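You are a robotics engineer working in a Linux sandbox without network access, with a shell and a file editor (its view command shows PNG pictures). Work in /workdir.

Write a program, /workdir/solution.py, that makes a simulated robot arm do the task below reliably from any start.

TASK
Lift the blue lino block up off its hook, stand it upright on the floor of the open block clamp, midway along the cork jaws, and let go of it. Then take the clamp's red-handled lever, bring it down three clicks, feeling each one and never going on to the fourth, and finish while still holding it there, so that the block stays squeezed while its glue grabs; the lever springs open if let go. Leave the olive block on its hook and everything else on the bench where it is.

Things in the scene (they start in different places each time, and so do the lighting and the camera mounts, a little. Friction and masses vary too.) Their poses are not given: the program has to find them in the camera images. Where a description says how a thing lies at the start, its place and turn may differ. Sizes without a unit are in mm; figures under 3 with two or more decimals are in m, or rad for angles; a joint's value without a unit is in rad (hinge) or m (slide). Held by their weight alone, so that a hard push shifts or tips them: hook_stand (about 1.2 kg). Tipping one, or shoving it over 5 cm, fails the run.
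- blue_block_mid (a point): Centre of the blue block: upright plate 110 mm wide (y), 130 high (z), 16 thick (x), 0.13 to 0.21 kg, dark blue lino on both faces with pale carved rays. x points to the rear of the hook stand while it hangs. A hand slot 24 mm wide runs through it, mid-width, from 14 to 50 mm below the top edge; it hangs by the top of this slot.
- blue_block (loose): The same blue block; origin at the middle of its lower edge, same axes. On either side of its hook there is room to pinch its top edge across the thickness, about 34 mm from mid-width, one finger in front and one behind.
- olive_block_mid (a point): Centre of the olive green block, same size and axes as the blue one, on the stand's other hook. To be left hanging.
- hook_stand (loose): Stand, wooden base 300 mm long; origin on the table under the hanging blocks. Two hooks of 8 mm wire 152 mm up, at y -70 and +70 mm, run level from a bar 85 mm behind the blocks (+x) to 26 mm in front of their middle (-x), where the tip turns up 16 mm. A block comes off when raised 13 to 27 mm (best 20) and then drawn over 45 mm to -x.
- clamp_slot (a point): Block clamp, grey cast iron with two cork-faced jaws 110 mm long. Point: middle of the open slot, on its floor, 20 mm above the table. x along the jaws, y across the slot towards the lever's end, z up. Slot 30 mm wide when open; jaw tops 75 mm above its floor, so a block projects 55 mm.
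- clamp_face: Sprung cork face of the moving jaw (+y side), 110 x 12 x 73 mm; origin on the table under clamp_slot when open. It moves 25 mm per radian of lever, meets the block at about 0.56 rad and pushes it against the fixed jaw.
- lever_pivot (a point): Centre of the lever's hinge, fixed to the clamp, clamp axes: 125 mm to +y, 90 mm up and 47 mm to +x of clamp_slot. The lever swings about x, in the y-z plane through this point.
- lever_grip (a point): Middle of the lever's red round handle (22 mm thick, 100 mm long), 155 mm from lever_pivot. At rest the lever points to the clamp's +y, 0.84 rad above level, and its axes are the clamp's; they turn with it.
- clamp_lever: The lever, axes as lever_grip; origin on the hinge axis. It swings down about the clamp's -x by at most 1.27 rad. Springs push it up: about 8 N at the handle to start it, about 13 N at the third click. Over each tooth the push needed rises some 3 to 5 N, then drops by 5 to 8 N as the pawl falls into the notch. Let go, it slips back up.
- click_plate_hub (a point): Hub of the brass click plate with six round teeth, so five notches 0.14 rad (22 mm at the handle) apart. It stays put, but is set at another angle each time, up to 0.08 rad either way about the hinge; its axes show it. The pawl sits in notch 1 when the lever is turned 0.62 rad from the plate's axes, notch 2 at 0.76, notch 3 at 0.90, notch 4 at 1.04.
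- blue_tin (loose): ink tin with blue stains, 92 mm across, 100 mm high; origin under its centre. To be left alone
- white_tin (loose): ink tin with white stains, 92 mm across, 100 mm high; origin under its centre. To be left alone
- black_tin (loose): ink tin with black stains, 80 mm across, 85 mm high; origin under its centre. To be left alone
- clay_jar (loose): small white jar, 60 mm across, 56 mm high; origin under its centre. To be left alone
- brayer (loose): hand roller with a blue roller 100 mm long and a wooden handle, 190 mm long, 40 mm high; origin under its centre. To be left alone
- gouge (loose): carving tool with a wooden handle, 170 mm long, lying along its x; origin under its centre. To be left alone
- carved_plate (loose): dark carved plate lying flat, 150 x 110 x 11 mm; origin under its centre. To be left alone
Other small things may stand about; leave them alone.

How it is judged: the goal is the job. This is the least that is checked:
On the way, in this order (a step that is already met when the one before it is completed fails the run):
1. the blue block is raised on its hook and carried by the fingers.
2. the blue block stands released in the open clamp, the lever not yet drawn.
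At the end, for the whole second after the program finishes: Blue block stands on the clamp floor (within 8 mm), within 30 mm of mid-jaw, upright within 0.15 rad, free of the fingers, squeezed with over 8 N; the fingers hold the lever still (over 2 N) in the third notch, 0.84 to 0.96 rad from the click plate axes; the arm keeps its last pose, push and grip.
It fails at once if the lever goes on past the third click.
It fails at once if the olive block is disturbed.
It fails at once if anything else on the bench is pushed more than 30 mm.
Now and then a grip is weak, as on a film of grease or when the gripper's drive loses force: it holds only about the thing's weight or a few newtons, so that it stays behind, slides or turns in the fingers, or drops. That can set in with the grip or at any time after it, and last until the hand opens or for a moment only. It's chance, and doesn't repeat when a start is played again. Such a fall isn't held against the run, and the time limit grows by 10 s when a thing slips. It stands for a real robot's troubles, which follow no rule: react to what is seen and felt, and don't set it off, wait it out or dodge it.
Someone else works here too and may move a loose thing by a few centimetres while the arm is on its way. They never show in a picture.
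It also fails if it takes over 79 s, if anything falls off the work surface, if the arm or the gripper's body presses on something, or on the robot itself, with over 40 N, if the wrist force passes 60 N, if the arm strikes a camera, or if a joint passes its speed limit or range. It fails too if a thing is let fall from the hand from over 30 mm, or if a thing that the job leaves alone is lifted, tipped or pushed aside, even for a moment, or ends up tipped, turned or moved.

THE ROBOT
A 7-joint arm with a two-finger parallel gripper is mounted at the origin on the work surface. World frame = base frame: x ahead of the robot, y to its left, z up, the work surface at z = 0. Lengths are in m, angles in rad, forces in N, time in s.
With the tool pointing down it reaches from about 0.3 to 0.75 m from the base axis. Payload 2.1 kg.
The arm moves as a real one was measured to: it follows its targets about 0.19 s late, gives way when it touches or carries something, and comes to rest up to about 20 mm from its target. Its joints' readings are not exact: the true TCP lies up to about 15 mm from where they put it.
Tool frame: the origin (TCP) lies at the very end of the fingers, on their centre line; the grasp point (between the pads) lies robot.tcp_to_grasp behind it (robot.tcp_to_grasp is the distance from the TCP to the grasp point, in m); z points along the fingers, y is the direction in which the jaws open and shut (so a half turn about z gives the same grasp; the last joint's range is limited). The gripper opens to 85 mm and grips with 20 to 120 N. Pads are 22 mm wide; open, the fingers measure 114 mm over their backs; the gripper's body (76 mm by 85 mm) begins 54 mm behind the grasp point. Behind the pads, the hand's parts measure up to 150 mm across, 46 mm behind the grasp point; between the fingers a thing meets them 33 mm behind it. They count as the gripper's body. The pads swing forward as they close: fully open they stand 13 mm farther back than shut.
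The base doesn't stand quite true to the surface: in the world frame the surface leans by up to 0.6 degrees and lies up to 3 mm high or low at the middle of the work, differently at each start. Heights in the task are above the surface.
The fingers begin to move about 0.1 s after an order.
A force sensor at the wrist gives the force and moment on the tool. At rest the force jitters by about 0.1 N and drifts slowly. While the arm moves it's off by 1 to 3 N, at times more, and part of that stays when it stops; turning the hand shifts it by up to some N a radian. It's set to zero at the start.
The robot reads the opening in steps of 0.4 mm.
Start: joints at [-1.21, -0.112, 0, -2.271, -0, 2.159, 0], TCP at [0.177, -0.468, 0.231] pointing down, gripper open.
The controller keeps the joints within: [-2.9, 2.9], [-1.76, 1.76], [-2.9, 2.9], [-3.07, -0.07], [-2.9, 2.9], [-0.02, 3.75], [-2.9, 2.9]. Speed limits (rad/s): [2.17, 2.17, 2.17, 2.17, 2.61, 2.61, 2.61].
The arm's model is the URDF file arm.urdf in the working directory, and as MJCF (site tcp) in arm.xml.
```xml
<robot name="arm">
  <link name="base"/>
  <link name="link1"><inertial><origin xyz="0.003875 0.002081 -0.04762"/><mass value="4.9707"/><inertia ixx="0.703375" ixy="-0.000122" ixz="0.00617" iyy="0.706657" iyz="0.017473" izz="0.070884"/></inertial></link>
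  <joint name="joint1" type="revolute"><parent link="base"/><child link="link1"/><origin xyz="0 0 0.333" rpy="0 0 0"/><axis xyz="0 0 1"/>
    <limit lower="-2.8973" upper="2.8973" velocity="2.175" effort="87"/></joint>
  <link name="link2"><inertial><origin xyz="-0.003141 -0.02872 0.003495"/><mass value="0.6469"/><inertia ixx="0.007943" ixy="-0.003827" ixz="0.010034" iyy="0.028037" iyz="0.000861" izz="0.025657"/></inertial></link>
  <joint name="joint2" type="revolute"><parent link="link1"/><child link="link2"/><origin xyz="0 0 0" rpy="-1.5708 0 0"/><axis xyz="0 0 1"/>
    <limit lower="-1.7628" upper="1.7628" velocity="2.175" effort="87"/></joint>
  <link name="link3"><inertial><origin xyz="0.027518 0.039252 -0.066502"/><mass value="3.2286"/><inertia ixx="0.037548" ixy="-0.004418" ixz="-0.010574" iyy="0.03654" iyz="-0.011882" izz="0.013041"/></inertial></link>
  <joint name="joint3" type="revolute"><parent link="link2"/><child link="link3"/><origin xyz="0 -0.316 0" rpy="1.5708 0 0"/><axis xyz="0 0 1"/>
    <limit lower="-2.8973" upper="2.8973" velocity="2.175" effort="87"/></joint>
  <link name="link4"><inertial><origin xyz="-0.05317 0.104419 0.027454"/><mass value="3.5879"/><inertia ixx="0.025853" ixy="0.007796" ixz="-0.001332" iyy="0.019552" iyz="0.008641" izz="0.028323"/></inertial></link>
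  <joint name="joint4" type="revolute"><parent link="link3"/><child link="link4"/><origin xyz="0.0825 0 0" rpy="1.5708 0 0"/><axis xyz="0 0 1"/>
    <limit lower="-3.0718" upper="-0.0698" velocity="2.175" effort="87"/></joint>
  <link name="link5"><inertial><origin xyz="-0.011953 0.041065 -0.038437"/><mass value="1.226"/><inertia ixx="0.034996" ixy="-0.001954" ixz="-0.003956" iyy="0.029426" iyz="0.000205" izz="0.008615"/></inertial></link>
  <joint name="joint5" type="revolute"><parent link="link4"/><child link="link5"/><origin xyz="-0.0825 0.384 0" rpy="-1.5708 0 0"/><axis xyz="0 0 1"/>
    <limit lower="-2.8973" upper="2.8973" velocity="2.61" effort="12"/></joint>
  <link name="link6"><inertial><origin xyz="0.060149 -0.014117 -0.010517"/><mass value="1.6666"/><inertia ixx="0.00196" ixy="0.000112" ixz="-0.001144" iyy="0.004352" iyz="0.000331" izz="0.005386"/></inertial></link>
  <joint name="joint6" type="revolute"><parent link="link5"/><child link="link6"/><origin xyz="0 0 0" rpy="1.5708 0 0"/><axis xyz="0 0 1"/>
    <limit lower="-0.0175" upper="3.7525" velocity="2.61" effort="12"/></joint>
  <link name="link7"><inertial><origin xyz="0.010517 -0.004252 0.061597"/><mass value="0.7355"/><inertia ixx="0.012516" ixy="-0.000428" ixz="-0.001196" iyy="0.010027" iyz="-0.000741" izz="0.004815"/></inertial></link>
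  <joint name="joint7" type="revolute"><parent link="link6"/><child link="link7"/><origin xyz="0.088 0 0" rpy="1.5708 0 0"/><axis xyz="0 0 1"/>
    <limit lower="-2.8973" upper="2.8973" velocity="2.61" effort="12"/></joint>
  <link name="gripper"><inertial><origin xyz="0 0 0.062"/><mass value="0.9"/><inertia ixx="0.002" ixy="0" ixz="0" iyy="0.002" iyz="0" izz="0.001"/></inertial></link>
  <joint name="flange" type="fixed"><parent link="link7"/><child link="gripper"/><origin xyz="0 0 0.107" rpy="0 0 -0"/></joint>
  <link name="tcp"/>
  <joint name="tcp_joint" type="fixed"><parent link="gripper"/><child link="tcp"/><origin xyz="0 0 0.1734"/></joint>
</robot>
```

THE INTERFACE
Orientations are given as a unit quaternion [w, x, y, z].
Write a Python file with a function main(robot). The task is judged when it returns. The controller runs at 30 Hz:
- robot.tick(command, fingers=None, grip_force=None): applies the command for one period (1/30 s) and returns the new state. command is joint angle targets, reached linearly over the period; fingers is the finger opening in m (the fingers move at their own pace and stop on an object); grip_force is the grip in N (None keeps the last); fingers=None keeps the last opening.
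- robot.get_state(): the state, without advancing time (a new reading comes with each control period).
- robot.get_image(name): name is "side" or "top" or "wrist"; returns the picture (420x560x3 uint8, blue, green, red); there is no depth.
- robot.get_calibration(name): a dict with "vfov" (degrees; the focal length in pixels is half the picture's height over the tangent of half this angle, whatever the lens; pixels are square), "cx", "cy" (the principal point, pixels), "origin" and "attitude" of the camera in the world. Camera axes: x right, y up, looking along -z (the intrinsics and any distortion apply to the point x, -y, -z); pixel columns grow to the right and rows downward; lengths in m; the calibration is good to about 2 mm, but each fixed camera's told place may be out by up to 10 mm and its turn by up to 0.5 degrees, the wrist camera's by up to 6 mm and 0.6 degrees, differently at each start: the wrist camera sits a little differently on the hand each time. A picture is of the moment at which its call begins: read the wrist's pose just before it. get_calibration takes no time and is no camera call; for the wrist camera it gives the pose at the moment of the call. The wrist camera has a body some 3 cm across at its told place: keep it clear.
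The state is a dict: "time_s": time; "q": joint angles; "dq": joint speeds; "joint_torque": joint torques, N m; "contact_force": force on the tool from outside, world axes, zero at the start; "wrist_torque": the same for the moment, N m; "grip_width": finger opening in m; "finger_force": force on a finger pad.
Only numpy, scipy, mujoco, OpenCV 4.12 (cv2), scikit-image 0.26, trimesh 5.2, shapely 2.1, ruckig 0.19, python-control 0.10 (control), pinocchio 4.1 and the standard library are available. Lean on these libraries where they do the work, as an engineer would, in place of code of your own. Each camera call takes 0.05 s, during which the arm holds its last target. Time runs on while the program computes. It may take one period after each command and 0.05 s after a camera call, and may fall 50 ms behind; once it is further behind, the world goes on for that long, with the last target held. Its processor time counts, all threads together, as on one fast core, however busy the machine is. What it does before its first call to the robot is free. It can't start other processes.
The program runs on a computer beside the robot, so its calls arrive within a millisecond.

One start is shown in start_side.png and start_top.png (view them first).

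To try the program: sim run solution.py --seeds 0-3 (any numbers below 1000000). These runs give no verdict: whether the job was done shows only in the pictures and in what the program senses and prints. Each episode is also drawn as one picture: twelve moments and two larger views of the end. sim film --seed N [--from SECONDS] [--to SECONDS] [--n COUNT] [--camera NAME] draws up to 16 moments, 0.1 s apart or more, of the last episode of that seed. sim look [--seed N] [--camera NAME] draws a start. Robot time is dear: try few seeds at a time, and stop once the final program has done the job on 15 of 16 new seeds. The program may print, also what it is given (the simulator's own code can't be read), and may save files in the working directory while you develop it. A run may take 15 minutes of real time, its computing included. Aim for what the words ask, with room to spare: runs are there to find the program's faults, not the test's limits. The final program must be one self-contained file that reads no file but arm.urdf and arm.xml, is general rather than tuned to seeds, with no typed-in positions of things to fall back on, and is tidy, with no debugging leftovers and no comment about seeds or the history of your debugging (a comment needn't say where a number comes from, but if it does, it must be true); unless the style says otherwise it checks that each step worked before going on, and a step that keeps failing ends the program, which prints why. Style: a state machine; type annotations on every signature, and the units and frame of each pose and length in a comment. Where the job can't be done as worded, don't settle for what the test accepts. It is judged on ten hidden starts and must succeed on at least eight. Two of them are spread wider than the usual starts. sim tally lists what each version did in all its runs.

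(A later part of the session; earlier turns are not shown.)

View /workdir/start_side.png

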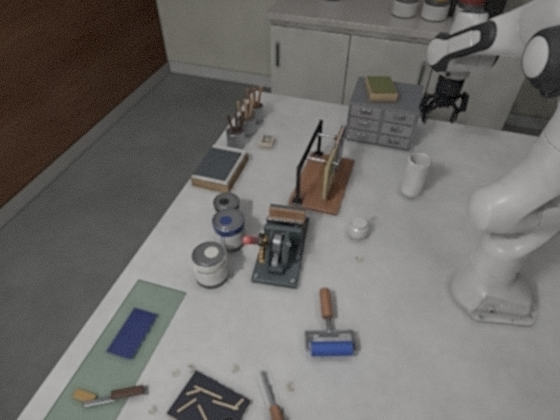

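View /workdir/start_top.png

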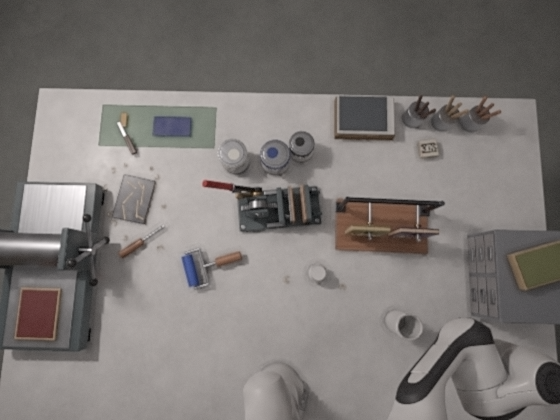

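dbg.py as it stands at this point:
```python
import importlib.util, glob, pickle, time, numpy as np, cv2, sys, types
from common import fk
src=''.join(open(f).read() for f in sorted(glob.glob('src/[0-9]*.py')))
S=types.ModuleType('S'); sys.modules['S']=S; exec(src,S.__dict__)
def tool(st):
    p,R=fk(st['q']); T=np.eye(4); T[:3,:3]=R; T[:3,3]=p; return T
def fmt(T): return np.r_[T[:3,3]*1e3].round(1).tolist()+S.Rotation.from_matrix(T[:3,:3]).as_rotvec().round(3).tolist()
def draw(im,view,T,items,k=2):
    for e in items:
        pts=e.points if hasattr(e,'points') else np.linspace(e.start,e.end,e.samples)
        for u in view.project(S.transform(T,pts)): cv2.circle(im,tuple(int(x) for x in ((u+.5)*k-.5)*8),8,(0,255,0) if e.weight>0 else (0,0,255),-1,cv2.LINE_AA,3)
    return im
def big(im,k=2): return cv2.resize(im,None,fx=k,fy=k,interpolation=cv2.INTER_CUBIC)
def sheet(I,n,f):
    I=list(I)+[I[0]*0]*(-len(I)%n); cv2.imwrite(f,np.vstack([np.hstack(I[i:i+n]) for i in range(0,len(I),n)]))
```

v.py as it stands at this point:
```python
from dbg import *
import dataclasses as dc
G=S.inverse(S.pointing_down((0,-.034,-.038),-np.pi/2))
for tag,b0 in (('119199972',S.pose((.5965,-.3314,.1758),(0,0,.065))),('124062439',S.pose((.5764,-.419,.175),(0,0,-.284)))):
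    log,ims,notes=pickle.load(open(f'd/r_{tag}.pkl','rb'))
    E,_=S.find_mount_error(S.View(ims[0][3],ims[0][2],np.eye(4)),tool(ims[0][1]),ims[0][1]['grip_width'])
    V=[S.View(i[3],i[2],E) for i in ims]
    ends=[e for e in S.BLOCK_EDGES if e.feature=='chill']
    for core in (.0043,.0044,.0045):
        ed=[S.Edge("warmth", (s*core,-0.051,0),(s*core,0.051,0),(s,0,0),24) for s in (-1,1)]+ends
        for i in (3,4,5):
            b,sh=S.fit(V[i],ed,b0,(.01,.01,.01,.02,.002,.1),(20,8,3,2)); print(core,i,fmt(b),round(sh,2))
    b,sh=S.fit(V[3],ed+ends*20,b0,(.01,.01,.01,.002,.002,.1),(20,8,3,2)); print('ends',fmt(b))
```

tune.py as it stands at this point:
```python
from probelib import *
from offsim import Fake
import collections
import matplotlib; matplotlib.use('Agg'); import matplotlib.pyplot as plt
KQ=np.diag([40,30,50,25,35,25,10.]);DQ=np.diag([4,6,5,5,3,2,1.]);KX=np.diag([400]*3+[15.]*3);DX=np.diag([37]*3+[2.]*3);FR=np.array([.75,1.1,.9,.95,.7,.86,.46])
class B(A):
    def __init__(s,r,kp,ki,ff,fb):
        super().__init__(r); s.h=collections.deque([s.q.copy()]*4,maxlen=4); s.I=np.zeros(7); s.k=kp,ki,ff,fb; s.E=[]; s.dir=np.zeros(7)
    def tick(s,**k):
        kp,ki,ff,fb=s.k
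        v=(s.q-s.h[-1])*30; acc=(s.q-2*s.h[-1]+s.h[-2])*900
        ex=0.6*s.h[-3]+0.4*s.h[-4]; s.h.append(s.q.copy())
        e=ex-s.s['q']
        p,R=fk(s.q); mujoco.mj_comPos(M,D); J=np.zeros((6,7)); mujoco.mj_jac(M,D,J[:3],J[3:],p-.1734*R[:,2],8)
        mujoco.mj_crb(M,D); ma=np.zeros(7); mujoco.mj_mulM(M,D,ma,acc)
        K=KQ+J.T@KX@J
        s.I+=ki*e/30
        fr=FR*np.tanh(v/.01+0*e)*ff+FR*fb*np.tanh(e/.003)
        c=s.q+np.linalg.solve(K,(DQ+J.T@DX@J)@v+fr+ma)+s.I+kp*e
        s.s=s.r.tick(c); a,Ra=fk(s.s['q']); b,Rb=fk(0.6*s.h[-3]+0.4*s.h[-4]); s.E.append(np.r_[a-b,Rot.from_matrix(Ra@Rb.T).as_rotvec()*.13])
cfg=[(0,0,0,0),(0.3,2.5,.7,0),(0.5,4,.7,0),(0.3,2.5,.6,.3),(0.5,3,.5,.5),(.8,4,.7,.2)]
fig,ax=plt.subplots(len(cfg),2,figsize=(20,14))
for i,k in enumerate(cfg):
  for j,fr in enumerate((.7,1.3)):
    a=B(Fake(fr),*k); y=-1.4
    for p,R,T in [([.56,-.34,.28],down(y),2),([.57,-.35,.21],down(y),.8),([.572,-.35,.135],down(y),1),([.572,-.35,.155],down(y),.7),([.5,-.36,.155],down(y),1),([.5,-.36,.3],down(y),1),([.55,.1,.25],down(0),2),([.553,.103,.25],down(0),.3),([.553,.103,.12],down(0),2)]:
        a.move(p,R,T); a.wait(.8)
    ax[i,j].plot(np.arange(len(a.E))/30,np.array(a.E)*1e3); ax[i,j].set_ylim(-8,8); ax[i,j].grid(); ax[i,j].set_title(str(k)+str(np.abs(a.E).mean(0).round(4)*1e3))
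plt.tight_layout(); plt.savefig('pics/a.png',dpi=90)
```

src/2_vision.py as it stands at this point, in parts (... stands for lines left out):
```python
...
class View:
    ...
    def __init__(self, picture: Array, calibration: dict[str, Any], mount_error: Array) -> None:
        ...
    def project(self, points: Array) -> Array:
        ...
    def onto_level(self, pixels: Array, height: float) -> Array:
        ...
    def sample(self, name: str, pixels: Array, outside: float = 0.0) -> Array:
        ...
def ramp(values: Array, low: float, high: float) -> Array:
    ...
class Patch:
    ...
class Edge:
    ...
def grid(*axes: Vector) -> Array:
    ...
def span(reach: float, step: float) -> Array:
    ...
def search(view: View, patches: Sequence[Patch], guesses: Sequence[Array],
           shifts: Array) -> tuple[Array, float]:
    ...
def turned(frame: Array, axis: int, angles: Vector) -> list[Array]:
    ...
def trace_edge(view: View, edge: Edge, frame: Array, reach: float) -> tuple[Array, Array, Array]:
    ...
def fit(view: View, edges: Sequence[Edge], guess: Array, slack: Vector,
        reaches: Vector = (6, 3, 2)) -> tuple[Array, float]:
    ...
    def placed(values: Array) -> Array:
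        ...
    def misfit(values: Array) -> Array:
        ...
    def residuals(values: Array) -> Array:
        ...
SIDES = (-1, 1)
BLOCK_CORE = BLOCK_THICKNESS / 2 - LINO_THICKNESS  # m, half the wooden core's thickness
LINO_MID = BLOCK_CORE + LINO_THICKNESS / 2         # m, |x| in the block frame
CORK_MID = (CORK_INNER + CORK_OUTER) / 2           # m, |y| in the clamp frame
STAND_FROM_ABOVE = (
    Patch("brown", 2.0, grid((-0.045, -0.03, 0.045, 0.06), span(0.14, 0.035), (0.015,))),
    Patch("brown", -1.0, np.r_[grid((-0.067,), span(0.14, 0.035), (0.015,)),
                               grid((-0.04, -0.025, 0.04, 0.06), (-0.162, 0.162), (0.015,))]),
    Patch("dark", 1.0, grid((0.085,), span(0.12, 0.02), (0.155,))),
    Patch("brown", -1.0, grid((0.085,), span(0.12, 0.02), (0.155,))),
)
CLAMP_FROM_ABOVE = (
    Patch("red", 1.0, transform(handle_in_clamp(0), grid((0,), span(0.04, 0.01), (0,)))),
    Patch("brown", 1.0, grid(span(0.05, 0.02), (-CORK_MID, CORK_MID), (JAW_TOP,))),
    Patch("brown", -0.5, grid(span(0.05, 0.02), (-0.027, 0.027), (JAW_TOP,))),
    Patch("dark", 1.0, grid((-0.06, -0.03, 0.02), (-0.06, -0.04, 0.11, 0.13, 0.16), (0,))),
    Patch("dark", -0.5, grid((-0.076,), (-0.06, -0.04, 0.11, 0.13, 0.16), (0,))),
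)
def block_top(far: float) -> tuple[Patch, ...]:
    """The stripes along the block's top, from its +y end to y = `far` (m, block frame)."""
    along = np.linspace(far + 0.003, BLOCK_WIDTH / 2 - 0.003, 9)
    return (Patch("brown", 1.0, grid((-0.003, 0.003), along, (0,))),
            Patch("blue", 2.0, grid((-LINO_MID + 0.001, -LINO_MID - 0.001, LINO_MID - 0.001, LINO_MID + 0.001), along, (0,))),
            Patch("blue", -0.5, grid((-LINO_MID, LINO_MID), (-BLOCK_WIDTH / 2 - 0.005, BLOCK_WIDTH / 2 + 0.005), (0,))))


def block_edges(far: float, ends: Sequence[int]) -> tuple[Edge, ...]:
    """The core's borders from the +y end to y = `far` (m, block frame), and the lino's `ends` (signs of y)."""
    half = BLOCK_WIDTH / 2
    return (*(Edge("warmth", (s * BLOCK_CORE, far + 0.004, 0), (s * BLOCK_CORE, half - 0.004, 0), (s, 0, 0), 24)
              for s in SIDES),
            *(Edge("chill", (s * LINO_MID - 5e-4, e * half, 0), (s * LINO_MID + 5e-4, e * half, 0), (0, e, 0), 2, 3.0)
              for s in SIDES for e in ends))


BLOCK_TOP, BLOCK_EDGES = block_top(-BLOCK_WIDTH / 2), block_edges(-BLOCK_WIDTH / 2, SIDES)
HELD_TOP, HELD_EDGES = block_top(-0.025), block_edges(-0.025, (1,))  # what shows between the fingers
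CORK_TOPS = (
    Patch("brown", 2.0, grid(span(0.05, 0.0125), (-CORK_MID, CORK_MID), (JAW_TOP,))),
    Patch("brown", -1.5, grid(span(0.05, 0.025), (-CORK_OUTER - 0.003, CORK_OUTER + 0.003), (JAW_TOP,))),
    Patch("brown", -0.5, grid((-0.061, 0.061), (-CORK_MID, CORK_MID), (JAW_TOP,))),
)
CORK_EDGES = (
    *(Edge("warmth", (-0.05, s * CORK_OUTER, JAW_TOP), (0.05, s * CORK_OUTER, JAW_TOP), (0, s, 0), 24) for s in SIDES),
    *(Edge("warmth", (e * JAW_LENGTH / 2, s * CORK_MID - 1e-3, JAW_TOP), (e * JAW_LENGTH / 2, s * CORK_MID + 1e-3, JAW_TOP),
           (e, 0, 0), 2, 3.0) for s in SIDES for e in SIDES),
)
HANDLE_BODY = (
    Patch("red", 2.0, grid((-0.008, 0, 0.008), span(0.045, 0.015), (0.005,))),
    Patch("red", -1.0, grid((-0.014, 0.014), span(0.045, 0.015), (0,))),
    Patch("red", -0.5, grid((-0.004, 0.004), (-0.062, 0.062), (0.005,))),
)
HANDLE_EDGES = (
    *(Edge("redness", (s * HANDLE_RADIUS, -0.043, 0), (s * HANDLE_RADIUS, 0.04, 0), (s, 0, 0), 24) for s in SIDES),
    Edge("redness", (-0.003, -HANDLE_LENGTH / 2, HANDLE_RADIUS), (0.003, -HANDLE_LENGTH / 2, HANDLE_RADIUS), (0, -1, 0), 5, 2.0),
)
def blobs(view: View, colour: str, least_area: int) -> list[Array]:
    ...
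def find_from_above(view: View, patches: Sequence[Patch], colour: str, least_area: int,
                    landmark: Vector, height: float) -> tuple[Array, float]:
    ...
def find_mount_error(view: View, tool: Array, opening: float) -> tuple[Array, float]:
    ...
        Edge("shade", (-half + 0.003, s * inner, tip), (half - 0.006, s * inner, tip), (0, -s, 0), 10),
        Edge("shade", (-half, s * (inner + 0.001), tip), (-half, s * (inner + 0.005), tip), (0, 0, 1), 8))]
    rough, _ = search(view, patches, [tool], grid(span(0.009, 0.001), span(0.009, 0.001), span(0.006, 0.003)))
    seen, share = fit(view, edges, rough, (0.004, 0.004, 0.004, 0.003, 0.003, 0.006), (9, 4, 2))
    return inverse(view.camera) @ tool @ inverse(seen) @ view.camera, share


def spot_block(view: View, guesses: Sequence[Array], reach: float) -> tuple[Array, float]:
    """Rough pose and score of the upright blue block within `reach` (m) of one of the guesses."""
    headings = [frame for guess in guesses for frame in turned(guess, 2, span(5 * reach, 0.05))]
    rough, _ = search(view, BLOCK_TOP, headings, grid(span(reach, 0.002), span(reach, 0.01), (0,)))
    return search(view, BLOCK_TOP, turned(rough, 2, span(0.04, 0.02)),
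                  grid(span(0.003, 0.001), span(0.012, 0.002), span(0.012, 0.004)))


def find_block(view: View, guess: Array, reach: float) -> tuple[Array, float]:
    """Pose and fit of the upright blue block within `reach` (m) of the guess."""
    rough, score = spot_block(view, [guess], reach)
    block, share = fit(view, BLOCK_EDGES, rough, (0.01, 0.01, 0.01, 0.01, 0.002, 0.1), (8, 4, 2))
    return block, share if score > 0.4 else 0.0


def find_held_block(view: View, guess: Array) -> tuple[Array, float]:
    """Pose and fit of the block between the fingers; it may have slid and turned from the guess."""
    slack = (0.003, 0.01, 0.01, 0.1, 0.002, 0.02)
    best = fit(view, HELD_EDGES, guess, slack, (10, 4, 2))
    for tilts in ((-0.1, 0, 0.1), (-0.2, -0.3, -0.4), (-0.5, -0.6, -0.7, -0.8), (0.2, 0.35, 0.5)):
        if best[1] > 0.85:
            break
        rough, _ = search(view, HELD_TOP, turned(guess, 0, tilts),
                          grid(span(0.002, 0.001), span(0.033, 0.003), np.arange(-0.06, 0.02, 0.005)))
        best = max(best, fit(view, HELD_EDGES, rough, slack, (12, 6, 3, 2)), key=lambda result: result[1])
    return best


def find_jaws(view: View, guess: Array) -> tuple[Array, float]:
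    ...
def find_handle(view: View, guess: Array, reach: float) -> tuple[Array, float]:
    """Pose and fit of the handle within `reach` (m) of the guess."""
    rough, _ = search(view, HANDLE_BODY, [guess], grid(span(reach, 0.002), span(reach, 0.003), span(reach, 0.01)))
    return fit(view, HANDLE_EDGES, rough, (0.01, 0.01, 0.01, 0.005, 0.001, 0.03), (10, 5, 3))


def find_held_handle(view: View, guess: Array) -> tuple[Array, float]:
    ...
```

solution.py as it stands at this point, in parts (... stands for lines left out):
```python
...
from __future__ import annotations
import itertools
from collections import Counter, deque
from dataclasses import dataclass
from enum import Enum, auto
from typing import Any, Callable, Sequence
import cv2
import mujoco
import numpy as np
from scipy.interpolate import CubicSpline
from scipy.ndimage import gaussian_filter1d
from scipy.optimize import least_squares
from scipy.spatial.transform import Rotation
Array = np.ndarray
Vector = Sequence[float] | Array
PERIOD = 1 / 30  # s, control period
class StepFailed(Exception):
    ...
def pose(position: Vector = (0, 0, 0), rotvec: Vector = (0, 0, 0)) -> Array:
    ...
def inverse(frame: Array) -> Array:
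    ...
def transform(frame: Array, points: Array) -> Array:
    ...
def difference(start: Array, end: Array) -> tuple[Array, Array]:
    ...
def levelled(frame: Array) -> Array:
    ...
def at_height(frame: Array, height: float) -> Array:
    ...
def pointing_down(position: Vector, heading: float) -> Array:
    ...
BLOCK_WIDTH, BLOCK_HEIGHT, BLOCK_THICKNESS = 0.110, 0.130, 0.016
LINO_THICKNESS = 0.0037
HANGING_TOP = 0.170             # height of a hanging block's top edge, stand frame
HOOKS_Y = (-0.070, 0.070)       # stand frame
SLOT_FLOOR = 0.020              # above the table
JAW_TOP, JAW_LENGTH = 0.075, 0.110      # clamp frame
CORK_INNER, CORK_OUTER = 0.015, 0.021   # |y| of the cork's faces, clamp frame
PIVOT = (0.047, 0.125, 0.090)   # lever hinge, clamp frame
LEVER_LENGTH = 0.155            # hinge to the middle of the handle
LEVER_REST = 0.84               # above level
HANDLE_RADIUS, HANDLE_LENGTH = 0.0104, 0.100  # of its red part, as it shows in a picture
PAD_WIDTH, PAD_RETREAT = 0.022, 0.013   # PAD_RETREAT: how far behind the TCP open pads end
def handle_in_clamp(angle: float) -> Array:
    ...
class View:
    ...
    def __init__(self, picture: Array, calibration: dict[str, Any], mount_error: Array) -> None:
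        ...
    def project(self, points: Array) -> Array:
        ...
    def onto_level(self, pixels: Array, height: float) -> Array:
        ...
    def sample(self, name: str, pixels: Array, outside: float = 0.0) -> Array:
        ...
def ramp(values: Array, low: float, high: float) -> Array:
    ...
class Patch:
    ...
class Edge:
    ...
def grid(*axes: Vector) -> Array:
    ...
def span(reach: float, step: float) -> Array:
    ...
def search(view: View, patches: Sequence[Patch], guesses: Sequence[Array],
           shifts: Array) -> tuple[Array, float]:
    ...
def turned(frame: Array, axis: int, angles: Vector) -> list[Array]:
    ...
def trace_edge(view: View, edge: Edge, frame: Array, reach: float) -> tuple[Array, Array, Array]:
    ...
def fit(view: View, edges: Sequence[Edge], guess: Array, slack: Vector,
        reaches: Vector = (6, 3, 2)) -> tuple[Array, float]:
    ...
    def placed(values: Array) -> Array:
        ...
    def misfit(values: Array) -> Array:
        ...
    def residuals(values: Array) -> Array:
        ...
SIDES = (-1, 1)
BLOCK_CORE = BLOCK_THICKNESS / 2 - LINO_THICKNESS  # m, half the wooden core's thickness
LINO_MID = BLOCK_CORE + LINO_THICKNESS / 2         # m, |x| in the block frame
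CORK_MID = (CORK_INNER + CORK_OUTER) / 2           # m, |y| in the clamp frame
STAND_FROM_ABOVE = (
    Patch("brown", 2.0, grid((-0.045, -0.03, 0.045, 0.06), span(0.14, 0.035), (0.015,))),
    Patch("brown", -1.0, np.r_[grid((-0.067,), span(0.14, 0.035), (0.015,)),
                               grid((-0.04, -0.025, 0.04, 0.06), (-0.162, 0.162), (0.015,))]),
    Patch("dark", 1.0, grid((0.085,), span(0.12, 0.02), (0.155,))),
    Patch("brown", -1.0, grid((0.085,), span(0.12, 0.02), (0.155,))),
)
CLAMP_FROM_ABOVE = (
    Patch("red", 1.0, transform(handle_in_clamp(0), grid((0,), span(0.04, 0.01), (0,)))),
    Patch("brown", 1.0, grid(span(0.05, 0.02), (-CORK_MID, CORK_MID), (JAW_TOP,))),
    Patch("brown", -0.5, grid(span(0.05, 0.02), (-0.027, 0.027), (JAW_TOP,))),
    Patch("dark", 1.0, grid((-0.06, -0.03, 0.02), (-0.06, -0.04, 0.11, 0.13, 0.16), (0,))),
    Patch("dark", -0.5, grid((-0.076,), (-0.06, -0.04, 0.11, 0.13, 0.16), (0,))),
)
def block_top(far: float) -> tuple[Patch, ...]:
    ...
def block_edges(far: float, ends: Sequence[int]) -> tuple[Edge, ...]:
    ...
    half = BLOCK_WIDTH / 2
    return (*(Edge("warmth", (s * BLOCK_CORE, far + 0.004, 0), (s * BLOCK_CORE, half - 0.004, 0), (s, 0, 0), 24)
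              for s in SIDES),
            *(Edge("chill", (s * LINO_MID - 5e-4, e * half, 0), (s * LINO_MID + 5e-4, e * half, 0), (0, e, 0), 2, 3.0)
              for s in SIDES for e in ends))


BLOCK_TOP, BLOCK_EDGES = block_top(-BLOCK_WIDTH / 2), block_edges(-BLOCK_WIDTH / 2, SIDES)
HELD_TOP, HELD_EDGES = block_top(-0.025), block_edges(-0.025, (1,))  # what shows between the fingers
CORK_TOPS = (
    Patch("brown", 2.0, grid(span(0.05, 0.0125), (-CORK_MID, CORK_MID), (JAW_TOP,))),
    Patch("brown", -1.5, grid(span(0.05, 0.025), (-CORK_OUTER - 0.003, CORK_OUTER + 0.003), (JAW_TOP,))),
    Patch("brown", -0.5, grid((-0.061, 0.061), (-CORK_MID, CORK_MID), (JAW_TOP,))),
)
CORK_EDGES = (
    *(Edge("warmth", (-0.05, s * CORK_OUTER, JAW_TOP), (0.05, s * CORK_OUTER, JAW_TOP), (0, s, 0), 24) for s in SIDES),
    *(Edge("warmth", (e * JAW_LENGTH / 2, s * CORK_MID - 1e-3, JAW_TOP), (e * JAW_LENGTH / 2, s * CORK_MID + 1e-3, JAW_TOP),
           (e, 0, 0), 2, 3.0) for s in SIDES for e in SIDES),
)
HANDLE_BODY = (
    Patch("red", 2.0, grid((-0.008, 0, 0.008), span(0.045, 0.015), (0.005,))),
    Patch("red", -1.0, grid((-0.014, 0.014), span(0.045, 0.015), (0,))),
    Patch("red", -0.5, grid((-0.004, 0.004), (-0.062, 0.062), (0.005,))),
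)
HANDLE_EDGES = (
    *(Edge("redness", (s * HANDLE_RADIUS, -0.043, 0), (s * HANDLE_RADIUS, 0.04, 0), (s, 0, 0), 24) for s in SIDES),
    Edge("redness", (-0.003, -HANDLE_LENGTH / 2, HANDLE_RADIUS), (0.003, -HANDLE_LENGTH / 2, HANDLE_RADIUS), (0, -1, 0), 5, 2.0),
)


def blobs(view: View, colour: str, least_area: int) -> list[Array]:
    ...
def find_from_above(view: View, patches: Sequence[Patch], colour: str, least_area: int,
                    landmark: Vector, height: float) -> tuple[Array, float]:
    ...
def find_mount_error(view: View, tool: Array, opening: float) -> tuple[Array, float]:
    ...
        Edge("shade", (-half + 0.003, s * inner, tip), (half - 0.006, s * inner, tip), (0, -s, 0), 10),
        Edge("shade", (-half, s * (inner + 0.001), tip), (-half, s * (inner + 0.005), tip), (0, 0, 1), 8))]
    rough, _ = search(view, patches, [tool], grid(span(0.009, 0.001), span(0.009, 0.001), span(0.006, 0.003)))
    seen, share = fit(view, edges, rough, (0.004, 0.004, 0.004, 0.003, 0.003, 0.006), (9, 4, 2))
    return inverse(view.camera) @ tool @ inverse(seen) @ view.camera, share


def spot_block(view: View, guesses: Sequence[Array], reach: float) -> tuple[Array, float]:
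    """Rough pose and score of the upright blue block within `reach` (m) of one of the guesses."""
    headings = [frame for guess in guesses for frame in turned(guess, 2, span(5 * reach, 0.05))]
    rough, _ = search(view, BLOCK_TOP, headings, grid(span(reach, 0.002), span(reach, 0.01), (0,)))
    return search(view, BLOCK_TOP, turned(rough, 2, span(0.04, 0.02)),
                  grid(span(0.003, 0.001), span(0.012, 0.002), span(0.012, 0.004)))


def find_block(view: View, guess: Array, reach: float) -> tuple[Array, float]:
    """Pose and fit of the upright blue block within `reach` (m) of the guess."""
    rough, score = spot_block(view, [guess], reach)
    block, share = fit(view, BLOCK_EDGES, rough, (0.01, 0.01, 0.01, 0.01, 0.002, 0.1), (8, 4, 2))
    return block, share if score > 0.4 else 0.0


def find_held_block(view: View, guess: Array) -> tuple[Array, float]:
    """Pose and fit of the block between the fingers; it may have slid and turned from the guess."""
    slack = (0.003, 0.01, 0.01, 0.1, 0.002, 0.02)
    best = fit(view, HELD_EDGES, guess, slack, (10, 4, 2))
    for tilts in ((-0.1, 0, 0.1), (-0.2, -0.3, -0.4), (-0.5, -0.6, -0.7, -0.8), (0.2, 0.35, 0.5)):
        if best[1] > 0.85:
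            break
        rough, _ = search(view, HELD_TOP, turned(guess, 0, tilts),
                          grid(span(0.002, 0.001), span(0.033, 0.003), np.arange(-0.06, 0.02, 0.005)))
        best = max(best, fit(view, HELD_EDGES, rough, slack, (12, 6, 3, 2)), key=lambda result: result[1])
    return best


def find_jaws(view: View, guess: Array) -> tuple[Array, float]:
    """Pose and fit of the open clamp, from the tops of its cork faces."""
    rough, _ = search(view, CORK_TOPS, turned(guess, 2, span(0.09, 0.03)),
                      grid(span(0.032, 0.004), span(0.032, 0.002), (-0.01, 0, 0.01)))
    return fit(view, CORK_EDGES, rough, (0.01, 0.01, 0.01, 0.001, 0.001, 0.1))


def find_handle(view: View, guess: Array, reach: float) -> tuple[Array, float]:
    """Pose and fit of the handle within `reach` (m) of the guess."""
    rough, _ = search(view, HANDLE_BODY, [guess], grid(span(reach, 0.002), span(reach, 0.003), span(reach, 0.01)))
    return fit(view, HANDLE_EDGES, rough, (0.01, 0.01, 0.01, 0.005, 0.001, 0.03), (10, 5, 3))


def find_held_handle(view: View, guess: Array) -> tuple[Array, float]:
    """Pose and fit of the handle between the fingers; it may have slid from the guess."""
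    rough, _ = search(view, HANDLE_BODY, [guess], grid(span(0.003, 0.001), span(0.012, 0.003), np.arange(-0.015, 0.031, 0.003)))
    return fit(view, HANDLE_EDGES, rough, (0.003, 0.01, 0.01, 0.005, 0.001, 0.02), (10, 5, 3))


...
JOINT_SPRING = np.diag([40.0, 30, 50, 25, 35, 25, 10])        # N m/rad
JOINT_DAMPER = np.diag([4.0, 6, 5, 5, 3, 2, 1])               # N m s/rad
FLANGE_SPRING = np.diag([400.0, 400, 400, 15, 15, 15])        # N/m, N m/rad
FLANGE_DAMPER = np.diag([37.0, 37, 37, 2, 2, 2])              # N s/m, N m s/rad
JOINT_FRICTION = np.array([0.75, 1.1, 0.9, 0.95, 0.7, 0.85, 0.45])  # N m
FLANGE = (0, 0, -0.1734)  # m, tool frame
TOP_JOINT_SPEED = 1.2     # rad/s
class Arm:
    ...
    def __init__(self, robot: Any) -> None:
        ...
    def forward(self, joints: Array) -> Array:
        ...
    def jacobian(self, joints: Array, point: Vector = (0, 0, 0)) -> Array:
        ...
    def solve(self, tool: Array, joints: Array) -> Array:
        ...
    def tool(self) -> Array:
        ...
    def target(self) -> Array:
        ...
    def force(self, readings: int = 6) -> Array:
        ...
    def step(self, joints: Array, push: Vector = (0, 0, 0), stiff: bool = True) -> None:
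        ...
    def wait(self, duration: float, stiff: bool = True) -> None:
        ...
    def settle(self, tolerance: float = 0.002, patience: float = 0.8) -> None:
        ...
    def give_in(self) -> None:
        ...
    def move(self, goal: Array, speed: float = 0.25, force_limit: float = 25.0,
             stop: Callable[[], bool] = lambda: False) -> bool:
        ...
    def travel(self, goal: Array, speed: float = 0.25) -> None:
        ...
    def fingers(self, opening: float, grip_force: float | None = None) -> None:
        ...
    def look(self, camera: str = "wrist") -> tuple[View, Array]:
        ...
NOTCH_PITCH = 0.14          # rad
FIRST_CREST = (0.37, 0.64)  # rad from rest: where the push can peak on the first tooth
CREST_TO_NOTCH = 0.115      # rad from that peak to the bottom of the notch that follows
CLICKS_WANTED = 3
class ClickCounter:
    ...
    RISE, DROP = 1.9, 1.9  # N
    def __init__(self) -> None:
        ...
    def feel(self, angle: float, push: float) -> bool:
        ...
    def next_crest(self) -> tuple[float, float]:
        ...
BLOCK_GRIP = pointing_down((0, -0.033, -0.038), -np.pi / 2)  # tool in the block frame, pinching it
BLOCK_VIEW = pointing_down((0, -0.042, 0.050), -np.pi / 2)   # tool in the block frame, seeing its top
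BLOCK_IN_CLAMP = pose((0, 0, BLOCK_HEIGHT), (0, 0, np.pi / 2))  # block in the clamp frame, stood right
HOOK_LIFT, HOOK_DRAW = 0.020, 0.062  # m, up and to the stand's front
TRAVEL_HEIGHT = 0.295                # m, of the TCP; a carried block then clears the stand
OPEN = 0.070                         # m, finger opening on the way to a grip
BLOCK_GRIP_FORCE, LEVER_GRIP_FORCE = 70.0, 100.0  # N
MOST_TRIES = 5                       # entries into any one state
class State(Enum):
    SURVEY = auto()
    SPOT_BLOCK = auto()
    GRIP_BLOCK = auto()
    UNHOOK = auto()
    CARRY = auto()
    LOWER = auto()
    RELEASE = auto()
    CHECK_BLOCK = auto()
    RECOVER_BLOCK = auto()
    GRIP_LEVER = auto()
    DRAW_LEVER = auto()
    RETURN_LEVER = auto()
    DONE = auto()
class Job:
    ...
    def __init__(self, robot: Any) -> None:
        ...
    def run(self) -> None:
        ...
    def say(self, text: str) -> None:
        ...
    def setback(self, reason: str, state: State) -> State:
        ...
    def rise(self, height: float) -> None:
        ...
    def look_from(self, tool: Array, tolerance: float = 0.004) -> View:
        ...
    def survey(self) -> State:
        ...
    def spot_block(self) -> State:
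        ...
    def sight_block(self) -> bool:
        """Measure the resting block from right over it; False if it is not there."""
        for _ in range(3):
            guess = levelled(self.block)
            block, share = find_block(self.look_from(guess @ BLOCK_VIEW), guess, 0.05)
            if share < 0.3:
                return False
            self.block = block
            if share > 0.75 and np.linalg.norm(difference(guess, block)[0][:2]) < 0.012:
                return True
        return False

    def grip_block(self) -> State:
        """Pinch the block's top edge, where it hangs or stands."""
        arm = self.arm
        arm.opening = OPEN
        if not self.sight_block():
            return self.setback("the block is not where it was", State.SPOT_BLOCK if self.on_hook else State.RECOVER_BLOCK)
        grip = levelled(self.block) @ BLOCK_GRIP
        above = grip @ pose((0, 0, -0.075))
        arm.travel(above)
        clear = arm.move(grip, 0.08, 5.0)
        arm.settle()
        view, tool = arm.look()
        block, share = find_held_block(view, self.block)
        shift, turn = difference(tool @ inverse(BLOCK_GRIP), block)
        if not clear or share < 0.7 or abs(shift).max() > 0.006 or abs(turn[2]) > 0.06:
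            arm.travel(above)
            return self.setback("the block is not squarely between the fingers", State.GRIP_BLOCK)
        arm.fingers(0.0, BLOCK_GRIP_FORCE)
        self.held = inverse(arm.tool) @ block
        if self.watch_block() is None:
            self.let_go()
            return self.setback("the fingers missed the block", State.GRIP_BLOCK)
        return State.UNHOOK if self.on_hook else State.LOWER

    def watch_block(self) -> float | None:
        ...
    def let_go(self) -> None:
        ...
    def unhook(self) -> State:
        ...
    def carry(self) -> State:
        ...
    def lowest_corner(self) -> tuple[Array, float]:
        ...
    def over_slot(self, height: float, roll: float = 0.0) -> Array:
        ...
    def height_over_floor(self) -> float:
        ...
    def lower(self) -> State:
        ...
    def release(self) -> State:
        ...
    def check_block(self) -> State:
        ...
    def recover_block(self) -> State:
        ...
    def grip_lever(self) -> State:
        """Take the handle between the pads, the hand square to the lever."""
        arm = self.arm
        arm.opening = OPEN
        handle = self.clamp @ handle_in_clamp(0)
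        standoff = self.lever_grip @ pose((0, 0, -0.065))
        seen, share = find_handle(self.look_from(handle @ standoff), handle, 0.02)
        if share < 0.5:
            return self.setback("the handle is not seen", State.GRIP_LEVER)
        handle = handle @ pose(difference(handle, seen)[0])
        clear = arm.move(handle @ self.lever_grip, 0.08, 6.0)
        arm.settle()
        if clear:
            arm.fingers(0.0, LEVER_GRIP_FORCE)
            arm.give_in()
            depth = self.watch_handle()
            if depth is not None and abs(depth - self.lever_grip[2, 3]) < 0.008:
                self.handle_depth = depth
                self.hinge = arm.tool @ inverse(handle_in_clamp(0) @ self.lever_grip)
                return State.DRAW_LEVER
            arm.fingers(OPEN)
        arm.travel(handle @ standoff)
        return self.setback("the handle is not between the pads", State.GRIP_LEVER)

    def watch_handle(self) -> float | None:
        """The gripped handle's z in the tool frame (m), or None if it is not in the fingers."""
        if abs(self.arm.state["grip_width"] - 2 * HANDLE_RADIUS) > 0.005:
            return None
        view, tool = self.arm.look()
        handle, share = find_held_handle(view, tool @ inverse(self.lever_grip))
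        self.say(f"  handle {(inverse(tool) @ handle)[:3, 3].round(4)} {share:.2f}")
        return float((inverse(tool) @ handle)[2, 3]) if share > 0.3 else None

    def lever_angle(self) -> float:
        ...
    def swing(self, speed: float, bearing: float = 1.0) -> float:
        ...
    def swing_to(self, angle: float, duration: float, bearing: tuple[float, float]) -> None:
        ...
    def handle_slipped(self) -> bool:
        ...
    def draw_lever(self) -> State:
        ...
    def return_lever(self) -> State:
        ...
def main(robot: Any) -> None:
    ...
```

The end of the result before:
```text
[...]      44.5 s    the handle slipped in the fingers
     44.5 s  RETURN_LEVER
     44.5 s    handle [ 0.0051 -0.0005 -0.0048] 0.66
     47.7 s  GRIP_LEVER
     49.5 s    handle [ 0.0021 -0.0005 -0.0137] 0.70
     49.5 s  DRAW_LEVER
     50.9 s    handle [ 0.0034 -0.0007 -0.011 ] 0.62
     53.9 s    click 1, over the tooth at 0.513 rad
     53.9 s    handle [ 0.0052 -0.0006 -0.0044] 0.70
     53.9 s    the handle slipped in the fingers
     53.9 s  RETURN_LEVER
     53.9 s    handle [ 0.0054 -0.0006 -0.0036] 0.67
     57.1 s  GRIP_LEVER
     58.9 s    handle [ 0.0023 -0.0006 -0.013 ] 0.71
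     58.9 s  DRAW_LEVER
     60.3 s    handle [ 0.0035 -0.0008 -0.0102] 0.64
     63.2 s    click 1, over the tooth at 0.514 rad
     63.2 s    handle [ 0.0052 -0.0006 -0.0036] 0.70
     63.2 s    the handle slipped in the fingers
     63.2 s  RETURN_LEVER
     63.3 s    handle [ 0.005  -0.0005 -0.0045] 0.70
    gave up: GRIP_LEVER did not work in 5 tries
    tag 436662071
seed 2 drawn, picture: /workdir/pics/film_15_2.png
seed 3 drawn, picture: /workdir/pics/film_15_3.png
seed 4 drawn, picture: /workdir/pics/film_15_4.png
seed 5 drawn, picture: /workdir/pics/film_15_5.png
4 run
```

```bash
cd /workdir; cat > show.py <<'E'
from dbg import *
# usage: show.py tag:filter[:max] ...
MOD={'spot_block':'BLOCK_TOP','find_block':'BLOCK_EDGES','find_held_block':'HELD_EDGES','find_jaws':'CORK_EDGES','find_handle':'HANDLE_EDGES','find_held_handle':'HANDLE_EDGES'}
I=[]
for a in sys.argv[1:]:
    tag,flt,*mx=a.split(':'); log,ims,notes=pickle.load(open(f'd/r_{tag}.pkl','rb'))
    N=[n for n in notes if n[1] in MOD and flt in n[1]]
    if mx: N=eval('N[%s]'%mx[0].replace('-','_').replace('_',':').replace('m','-'))
    for t,name,i,T,sh,cam in N:
        v=S.View(ims[i][3],ims[i][2],np.eye(4)); v.camera=cam
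        im=ims[i][3].copy()
        for e in getattr(S,MOD[name]):
            pts=e.points if hasattr(e,'points') else np.linspace(e.start,e.end,e.samples)[::2]
            for u in v.project(S.transform(T,pts)).round().astype(int):
                if 0<=u[0]<560 and 0<=u[1]<420: im[u[1]:u[1]+2,u[0]]=(0,255,0)
        cv2.putText(im,f'{t:.1f} #{i} {name} {sh:.2f}',(5,15),0,.5,(0,255,255),1); I.append(im); print(tag,round(t,1),i,name,fmt(T),round(sh,2))
sheet(I,4 if len(I)>6 else 3,'pics/a.png')
E
python show.py 385825340:block:0-3 436662071:handle:0-4 402591470:handle:m2- 403574458:handle:0-2 403574458:handle:m1-
```

View /workdir/pics/a.png

```text
385825340 3.0 2 spot_block [616.3, -285.5, 178.0, 0.0, 0.0, 0.156] 0.35
385825340 4.0 3 spot_block [620.8, -294.9, 186.0, 0.0, 0.0, 0.176] 0.37
385825340 4.0 3 find_block [619.3, -295.2, 185.9, 0.0, 0.0, 0.17] 0.0
436662071 20.1 15 find_handle [622.2, 151.2, 222.5, 0.841, 0.05, 0.1] 0.93
436662071 21.6 16 find_held_handle [621.2, 156.3, 221.5, 0.841, 0.046, 0.11] 0.72
436662071 22.9 17 find_held_handle [618.5, 185.5, 188.5, 0.572, 0.03, 0.124] 0.7
436662071 25.9 18 find_held_handle [617.3, 207.8, 136.5, 0.244, 0.01, 0.124] 0.67
402591470 29.1 21 find_held_handle [503.6, 368.4, 114.8, 0.031, -0.006, 0.144] 0.81
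402591470 31.1 22 find_held_handle [503.6, 368.7, 108.9, 0.003, -0.008, 0.142] 0.79
403574458 22.9 16 find_handle [507.3, 342.3, 223.2, 0.84, 0.017, 0.062] 0.93
403574458 24.3 17 find_held_handle [507.6, 342.6, 224.5, 0.84, 0.016, 0.066] 0.71
403574458 33.3 22 find_held_handle [509.2, 396.4, 94.0, -0.095, -0.013, 0.053] 0.82
```

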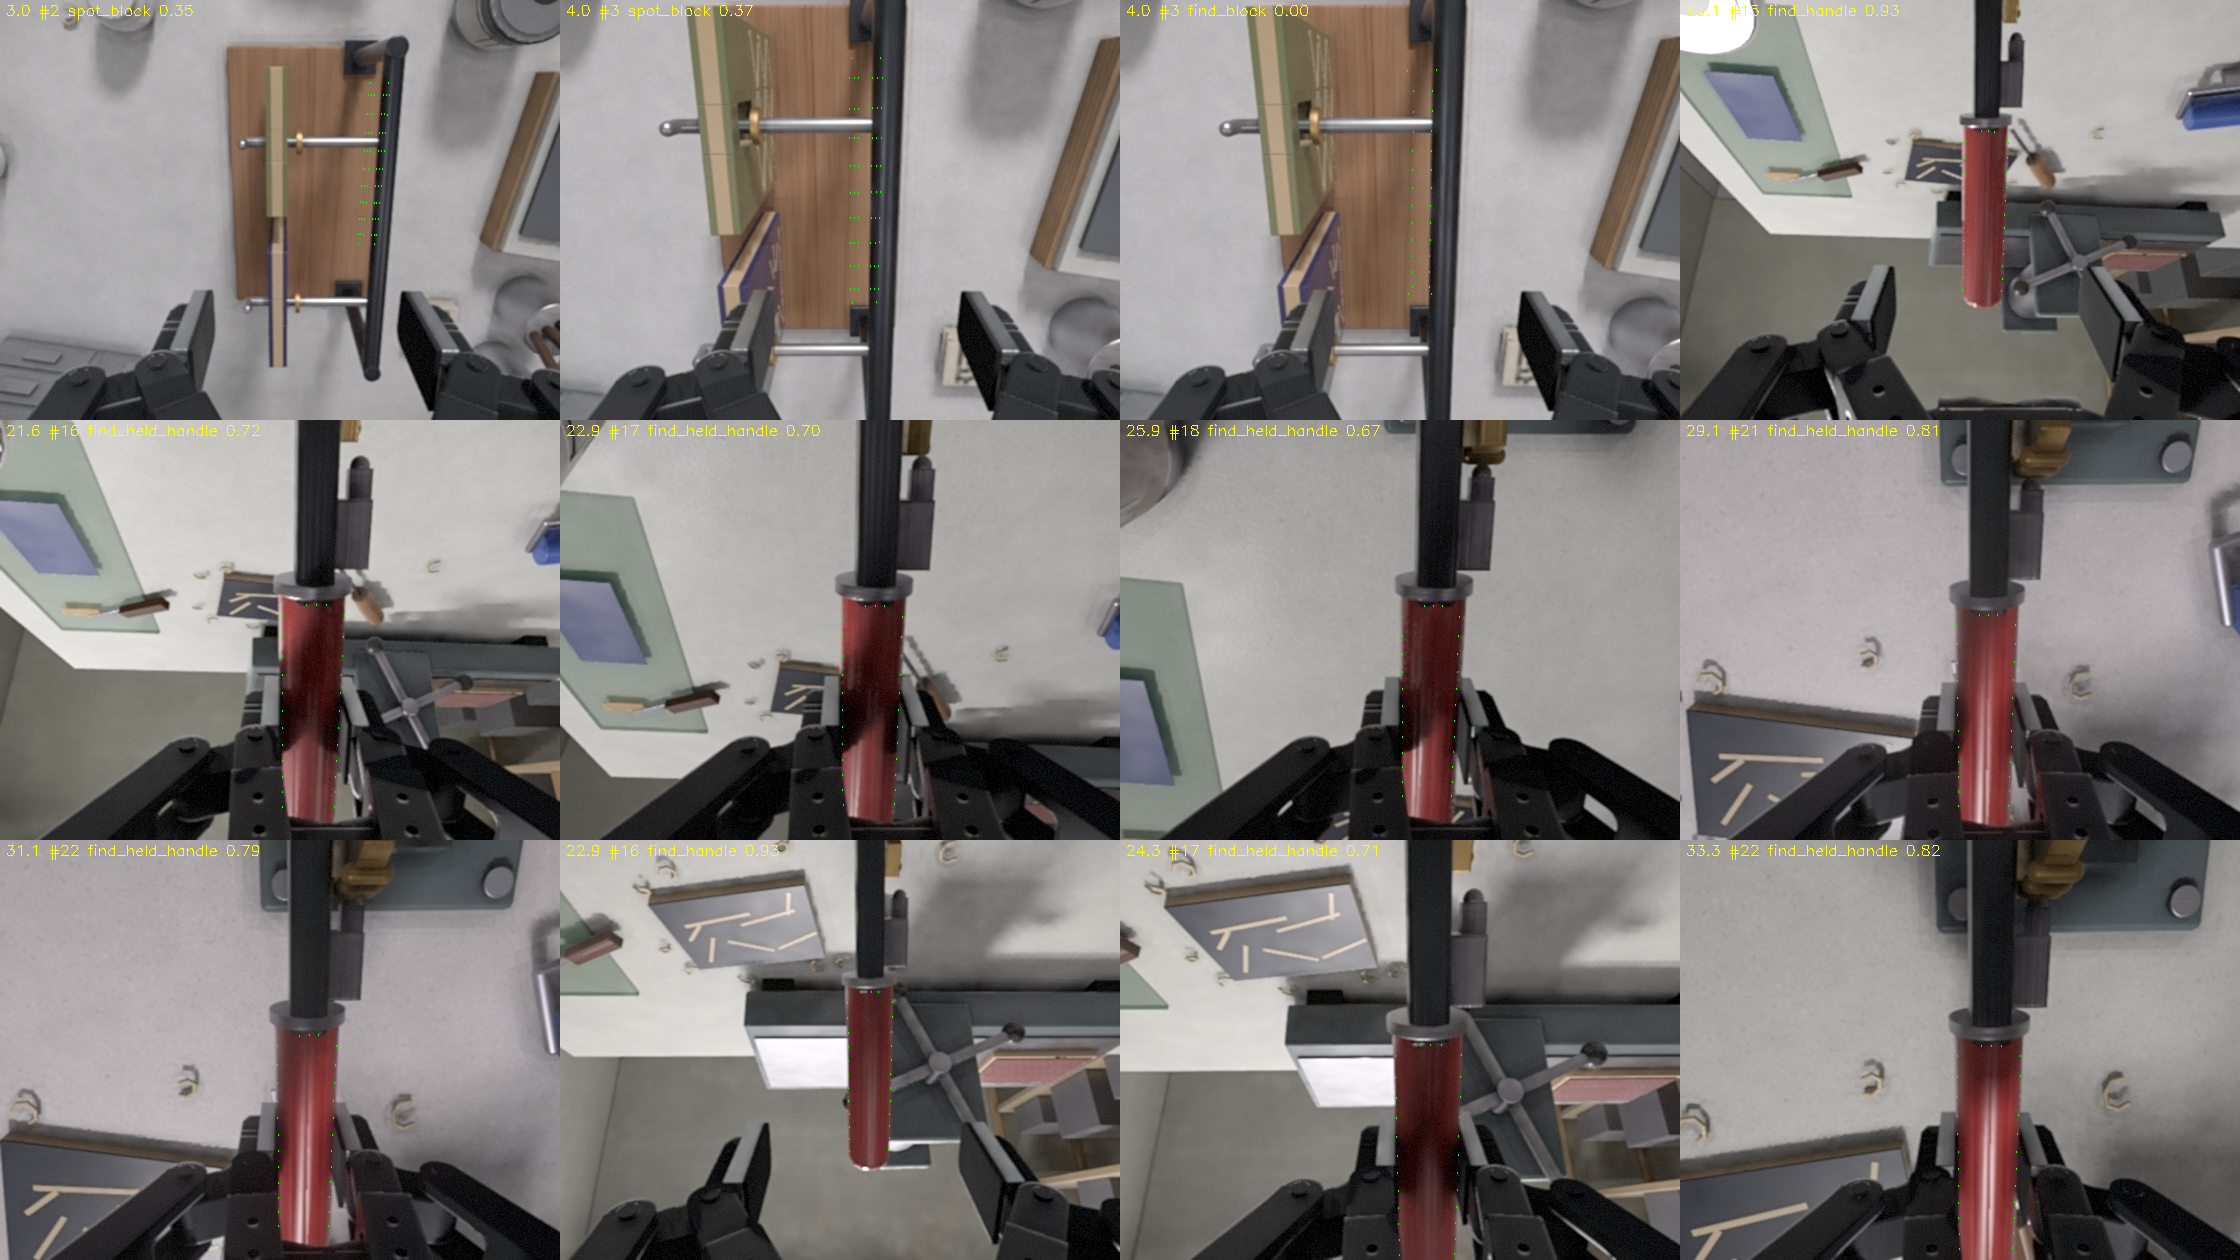

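```bash
cd /workdir; python - <<'E'
s=open('src/2_vision.py').read()
a=s.index("def spot_block("); b=s.index("def find_held_block")
s=s[:a]+'''def find_stand(view: View, guess: Array) -> tuple[Array, float]:
    """Pose and score of the stand, which may have been moved some centimetres from the guess."""
    rough, _ = search(view, STAND_FROM_ABOVE, turned(guess, 2, span(0.36, 0.06)),
                      grid(span(0.07, 0.007), span(0.07, 0.01), (0,)))
    return search(view, STAND_FROM_ABOVE, turned(rough, 2, span(0.06, 0.02)),
                  grid(span(0.01, 0.002), span(0.012, 0.002), (0,)))


def spot_block(view: View, guesses: Sequence[Array], reach: float) -> tuple[Array, float]:
    """Rough pose and score of the upright blue block within `reach` (m) of one of the guesses."""
    headings = [frame for guess in guesses for frame in turned(guess, 2, span(0.05 + 5 * reach, 0.04))]
    rough, _ = search(view, BLOCK_TOP, headings, grid(span(reach, 0.002), span(reach, 0.01), (0,)))
    return search(view, BLOCK_TOP, turned(rough, 2, span(0.04, 0.02)),
                  grid(span(0.003, 0.001), span(0.012, 0.002), span(0.012, 0.004)))


def find_block(view: View, guess: Array, reach: float) -> tuple[Array, float]:
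    """Pose and fit of the upright blue block within `reach` (m) of the guess."""
    rough, score = spot_block(view, [guess], reach)
    block, share = fit(view, BLOCK_EDGES, rough, (0.01, 0.01, 0.01, 0.01, 0.002, 0.1), (8, 4, 2))
    return block, share if score > 0.3 else 0.0


'''+s[b:]
a=s.index("    return (Patch(\"brown\", 1.0, grid((-0.003"); b=s.index("def block_edges")
s=s[:a]+'''    lino = (-LINO_MID - 0.001, -LINO_MID + 0.001, LINO_MID - 0.001, LINO_MID + 0.001)
    return (Patch("warmth", 1.0, grid((-0.003, 0.003), along, (0,))),
            Patch("warmth", -1.0, grid(lino, along, (0,))),
            Patch("blue", 1.0, grid(lino, along, (0,))),
            Patch("blue", -0.3, grid((-LINO_MID, LINO_MID), (-BLOCK_WIDTH / 2 - 0.005, BLOCK_WIDTH / 2 + 0.005), (0,))))


'''+s[b:]
s=s.replace('''(0, -1, 0), 5, 2.0),
)''','''(0, -1, 0), 5, 3.0),
)
HANDLE_TIP = Edge("redness", (-0.003, 0.047, 0.008), (0.003, 0.047, 0.008), (0, 1, 0), 5, 3.0)''')
s=s.replace("return fit(view, HANDLE_EDGES, rough, (0.01, 0.01, 0.01, 0.005, 0.001, 0.03), (10, 5, 3))","return fit(view, (*HANDLE_EDGES, HANDLE_TIP), rough, (0.01, 0.01, 0.01, 0.002, 0.001, 0.03), (10, 5, 3))")
open('src/2_vision.py','w').write(s)
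E
cat > v.py <<'E'
from dbg import *
def view(ims,n):
    v=S.View(ims[n[2]][3],ims[n[2]][2],np.eye(4)); v.camera=n[5]; return v
for f in sorted(glob.glob('d/r_*')):
    log,ims,notes=pickle.load(open(f,'rb'))
    E,_=S.find_mount_error(S.View(ims[0][3],ims[0][2],np.eye(4)),tool(ims[0][1]),ims[0][1]['grip_width'])
    V=lambda i:S.View(ims[i][3],ims[i][2],E)
    st,a=S.find_from_above(S.View(ims[1][3],ims[1][2],np.eye(4)),S.STAND_FROM_ABOVE,'brown',600,(0.025,0,0.015),0)
    t=time.process_time(); s2,sc=S.find_stand(V(2),st); print(f,fmt(S.inverse(st)@s2),round(sc,2),round(time.process_time()-t,2),[ (round(r[1],2),fmt(S.inverse(s2)@r[0])[:3]) for r in (S.spot_block(V(2),[s2@S.pose((0,y,.17))],.012) for y in S.HOOKS_Y)])
    b,sh=S.find_block(V(3),S.at_height(tool(ims[3][1])@S.inverse(S.BLOCK_VIEW),.17),.05); print('  block',fmt(b),round(sh,2))
    J=[n for n in notes if n[1]=='find_jaws']; H=[n for n in notes if n[1]=='find_handle']
    if H:
        h=S.levelled(J[-1][3])@S.handle_in_clamp(0); v=V(H[0][2]); h2,sh=S.find_handle(v,h,.02); print('  handle',fmt(S.inverse(h)@h2),sh,'old',fmt(S.inverse(h)@H[0][3])[:3])
        tr=S.trace_edge(v,S.HANDLE_TIP,h2,6); tr2=S.trace_edge(v,S.HANDLE_EDGES[2],h2,6); print('  tip off px',(v.project(S.transform(h2,tr[0]))-tr[1]).mean(0))
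        # depth by length alone
        h3,_=S.fit(v,[*S.HANDLE_EDGES]+[S.HANDLE_TIP,S.HANDLE_EDGES[2]]*10,h2,(.01,.01,.01,.001,.001,.03),(10,5,3)); print('  bylen',fmt(S.inverse(h)@h3)[:3])
        print('  jaws',[fmt(n[3]) for n in J])
E
python v.py
```

```text
d/r_119199972.pkl [-12.3, -21.3, 0.0, 0.0, 0.0, -0.06] 1.0 0.03 [(0.04, [2.8, -57.9, 182.0]), (0.21, [-1.3, 78.0, 158.0])]
  block [596.5, -331.5, 176.4, 0.006, 0.001, 0.078] 1.0
d/r_124062439.pkl [18.0, -40.1, 0.0, 0.0, 0.0, -0.02] 1.0 0.03 [(0.23, [-4.9, -54.0, 182.0]), (0.04, [-4.6, 48.2, 178.0])]
  block [580.9, -410.8, 175.7, 0.003, 0.005, -0.284] 1.0
d/r_385825340.pkl [-14.0, -20.0, 0.0, 0.0, 0.0, -0.04] 1.0 0.03 [(0.19, [4.2, -75.8, 162.0]), (0.03, [-2.6, 47.9, 178.0])]
  block [561.4, -338.6, 156.9, -0.001, -0.005, -0.111] 0.0
d/r_402591470.pkl [18.5, -5.1, 0.0, 0.0, 0.0, 0.02] 1.0 0.05 [(0.04, [-7.0, -70.0, 182.0]), (0.19, [-5.9, 66.0, 158.0])]
  block [531.2, -270.5, 177.8, -0.001, -0.004, -0.378] 1.0
  handle [-2.2, -0.8, -11.2, -0.001, 0.0, -0.001] 0.6 old [-2.1, -2.5, -1.2]
  tip off px [0.00698782 1.19350007]
  bylen [-2.2, -0.9, -11.1]
  jaws [[496.6, 78.8, 28.4, -0.0, 0.0, 0.145], [496.6, 79.3, 25.8, -0.0, 0.0, 0.141]]
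d/r_403574458.pkl [-9.2, -3.9, 0.0, 0.0, 0.0, -0.04] 1.0 0.03 [(0.29, [3.0, -69.9, 174.0]), (0.03, [-1.0, 70.0, 158.0])]
  block [488.6, -488.5, 169.3, 0.005, -0.004, 0.029] 0.92
  handle [-5.8, 0.7, -9.9, -0.001, 0.0, 0.002] 0.625 old [-5.2, -1.0, -1.4]
  tip off px [0.00501192 1.15344817]
  bylen [-5.9, 0.8, -10.0]
  jaws [[477.9, 109.9, 22.5, -0.0, 0.0, 0.054], [477.8, 111.5, 19.5, -0.0, 0.0, 0.053]]
d/r_436662071.pkl [5.0, -10.0, 0.0, 0.0, 0.0, 0.0] 1.0 0.03 [(0.25, [-1.2, -58.0, 182.0]), (0.03, [-2.0, 70.0, 170.0])]
  block [529.4, -429.7, 169.5, 0.01, 0.0, -0.09] 1.0
  handle [-1.7, -4.3, -12.0, -0.001, 0.0, 0.01] 0.8750000000000002 old [-0.9, -5.4, -3.2]
  tip off px [0.00017078 0.02723325]
  bylen [-1.7, -4.2, -12.1]
  jaws [[601.3, -80.7, 26.2, -0.0, 0.0, 0.113], [601.9, -79.8, 23.2, -0.0, 0.0, 0.112]]
```

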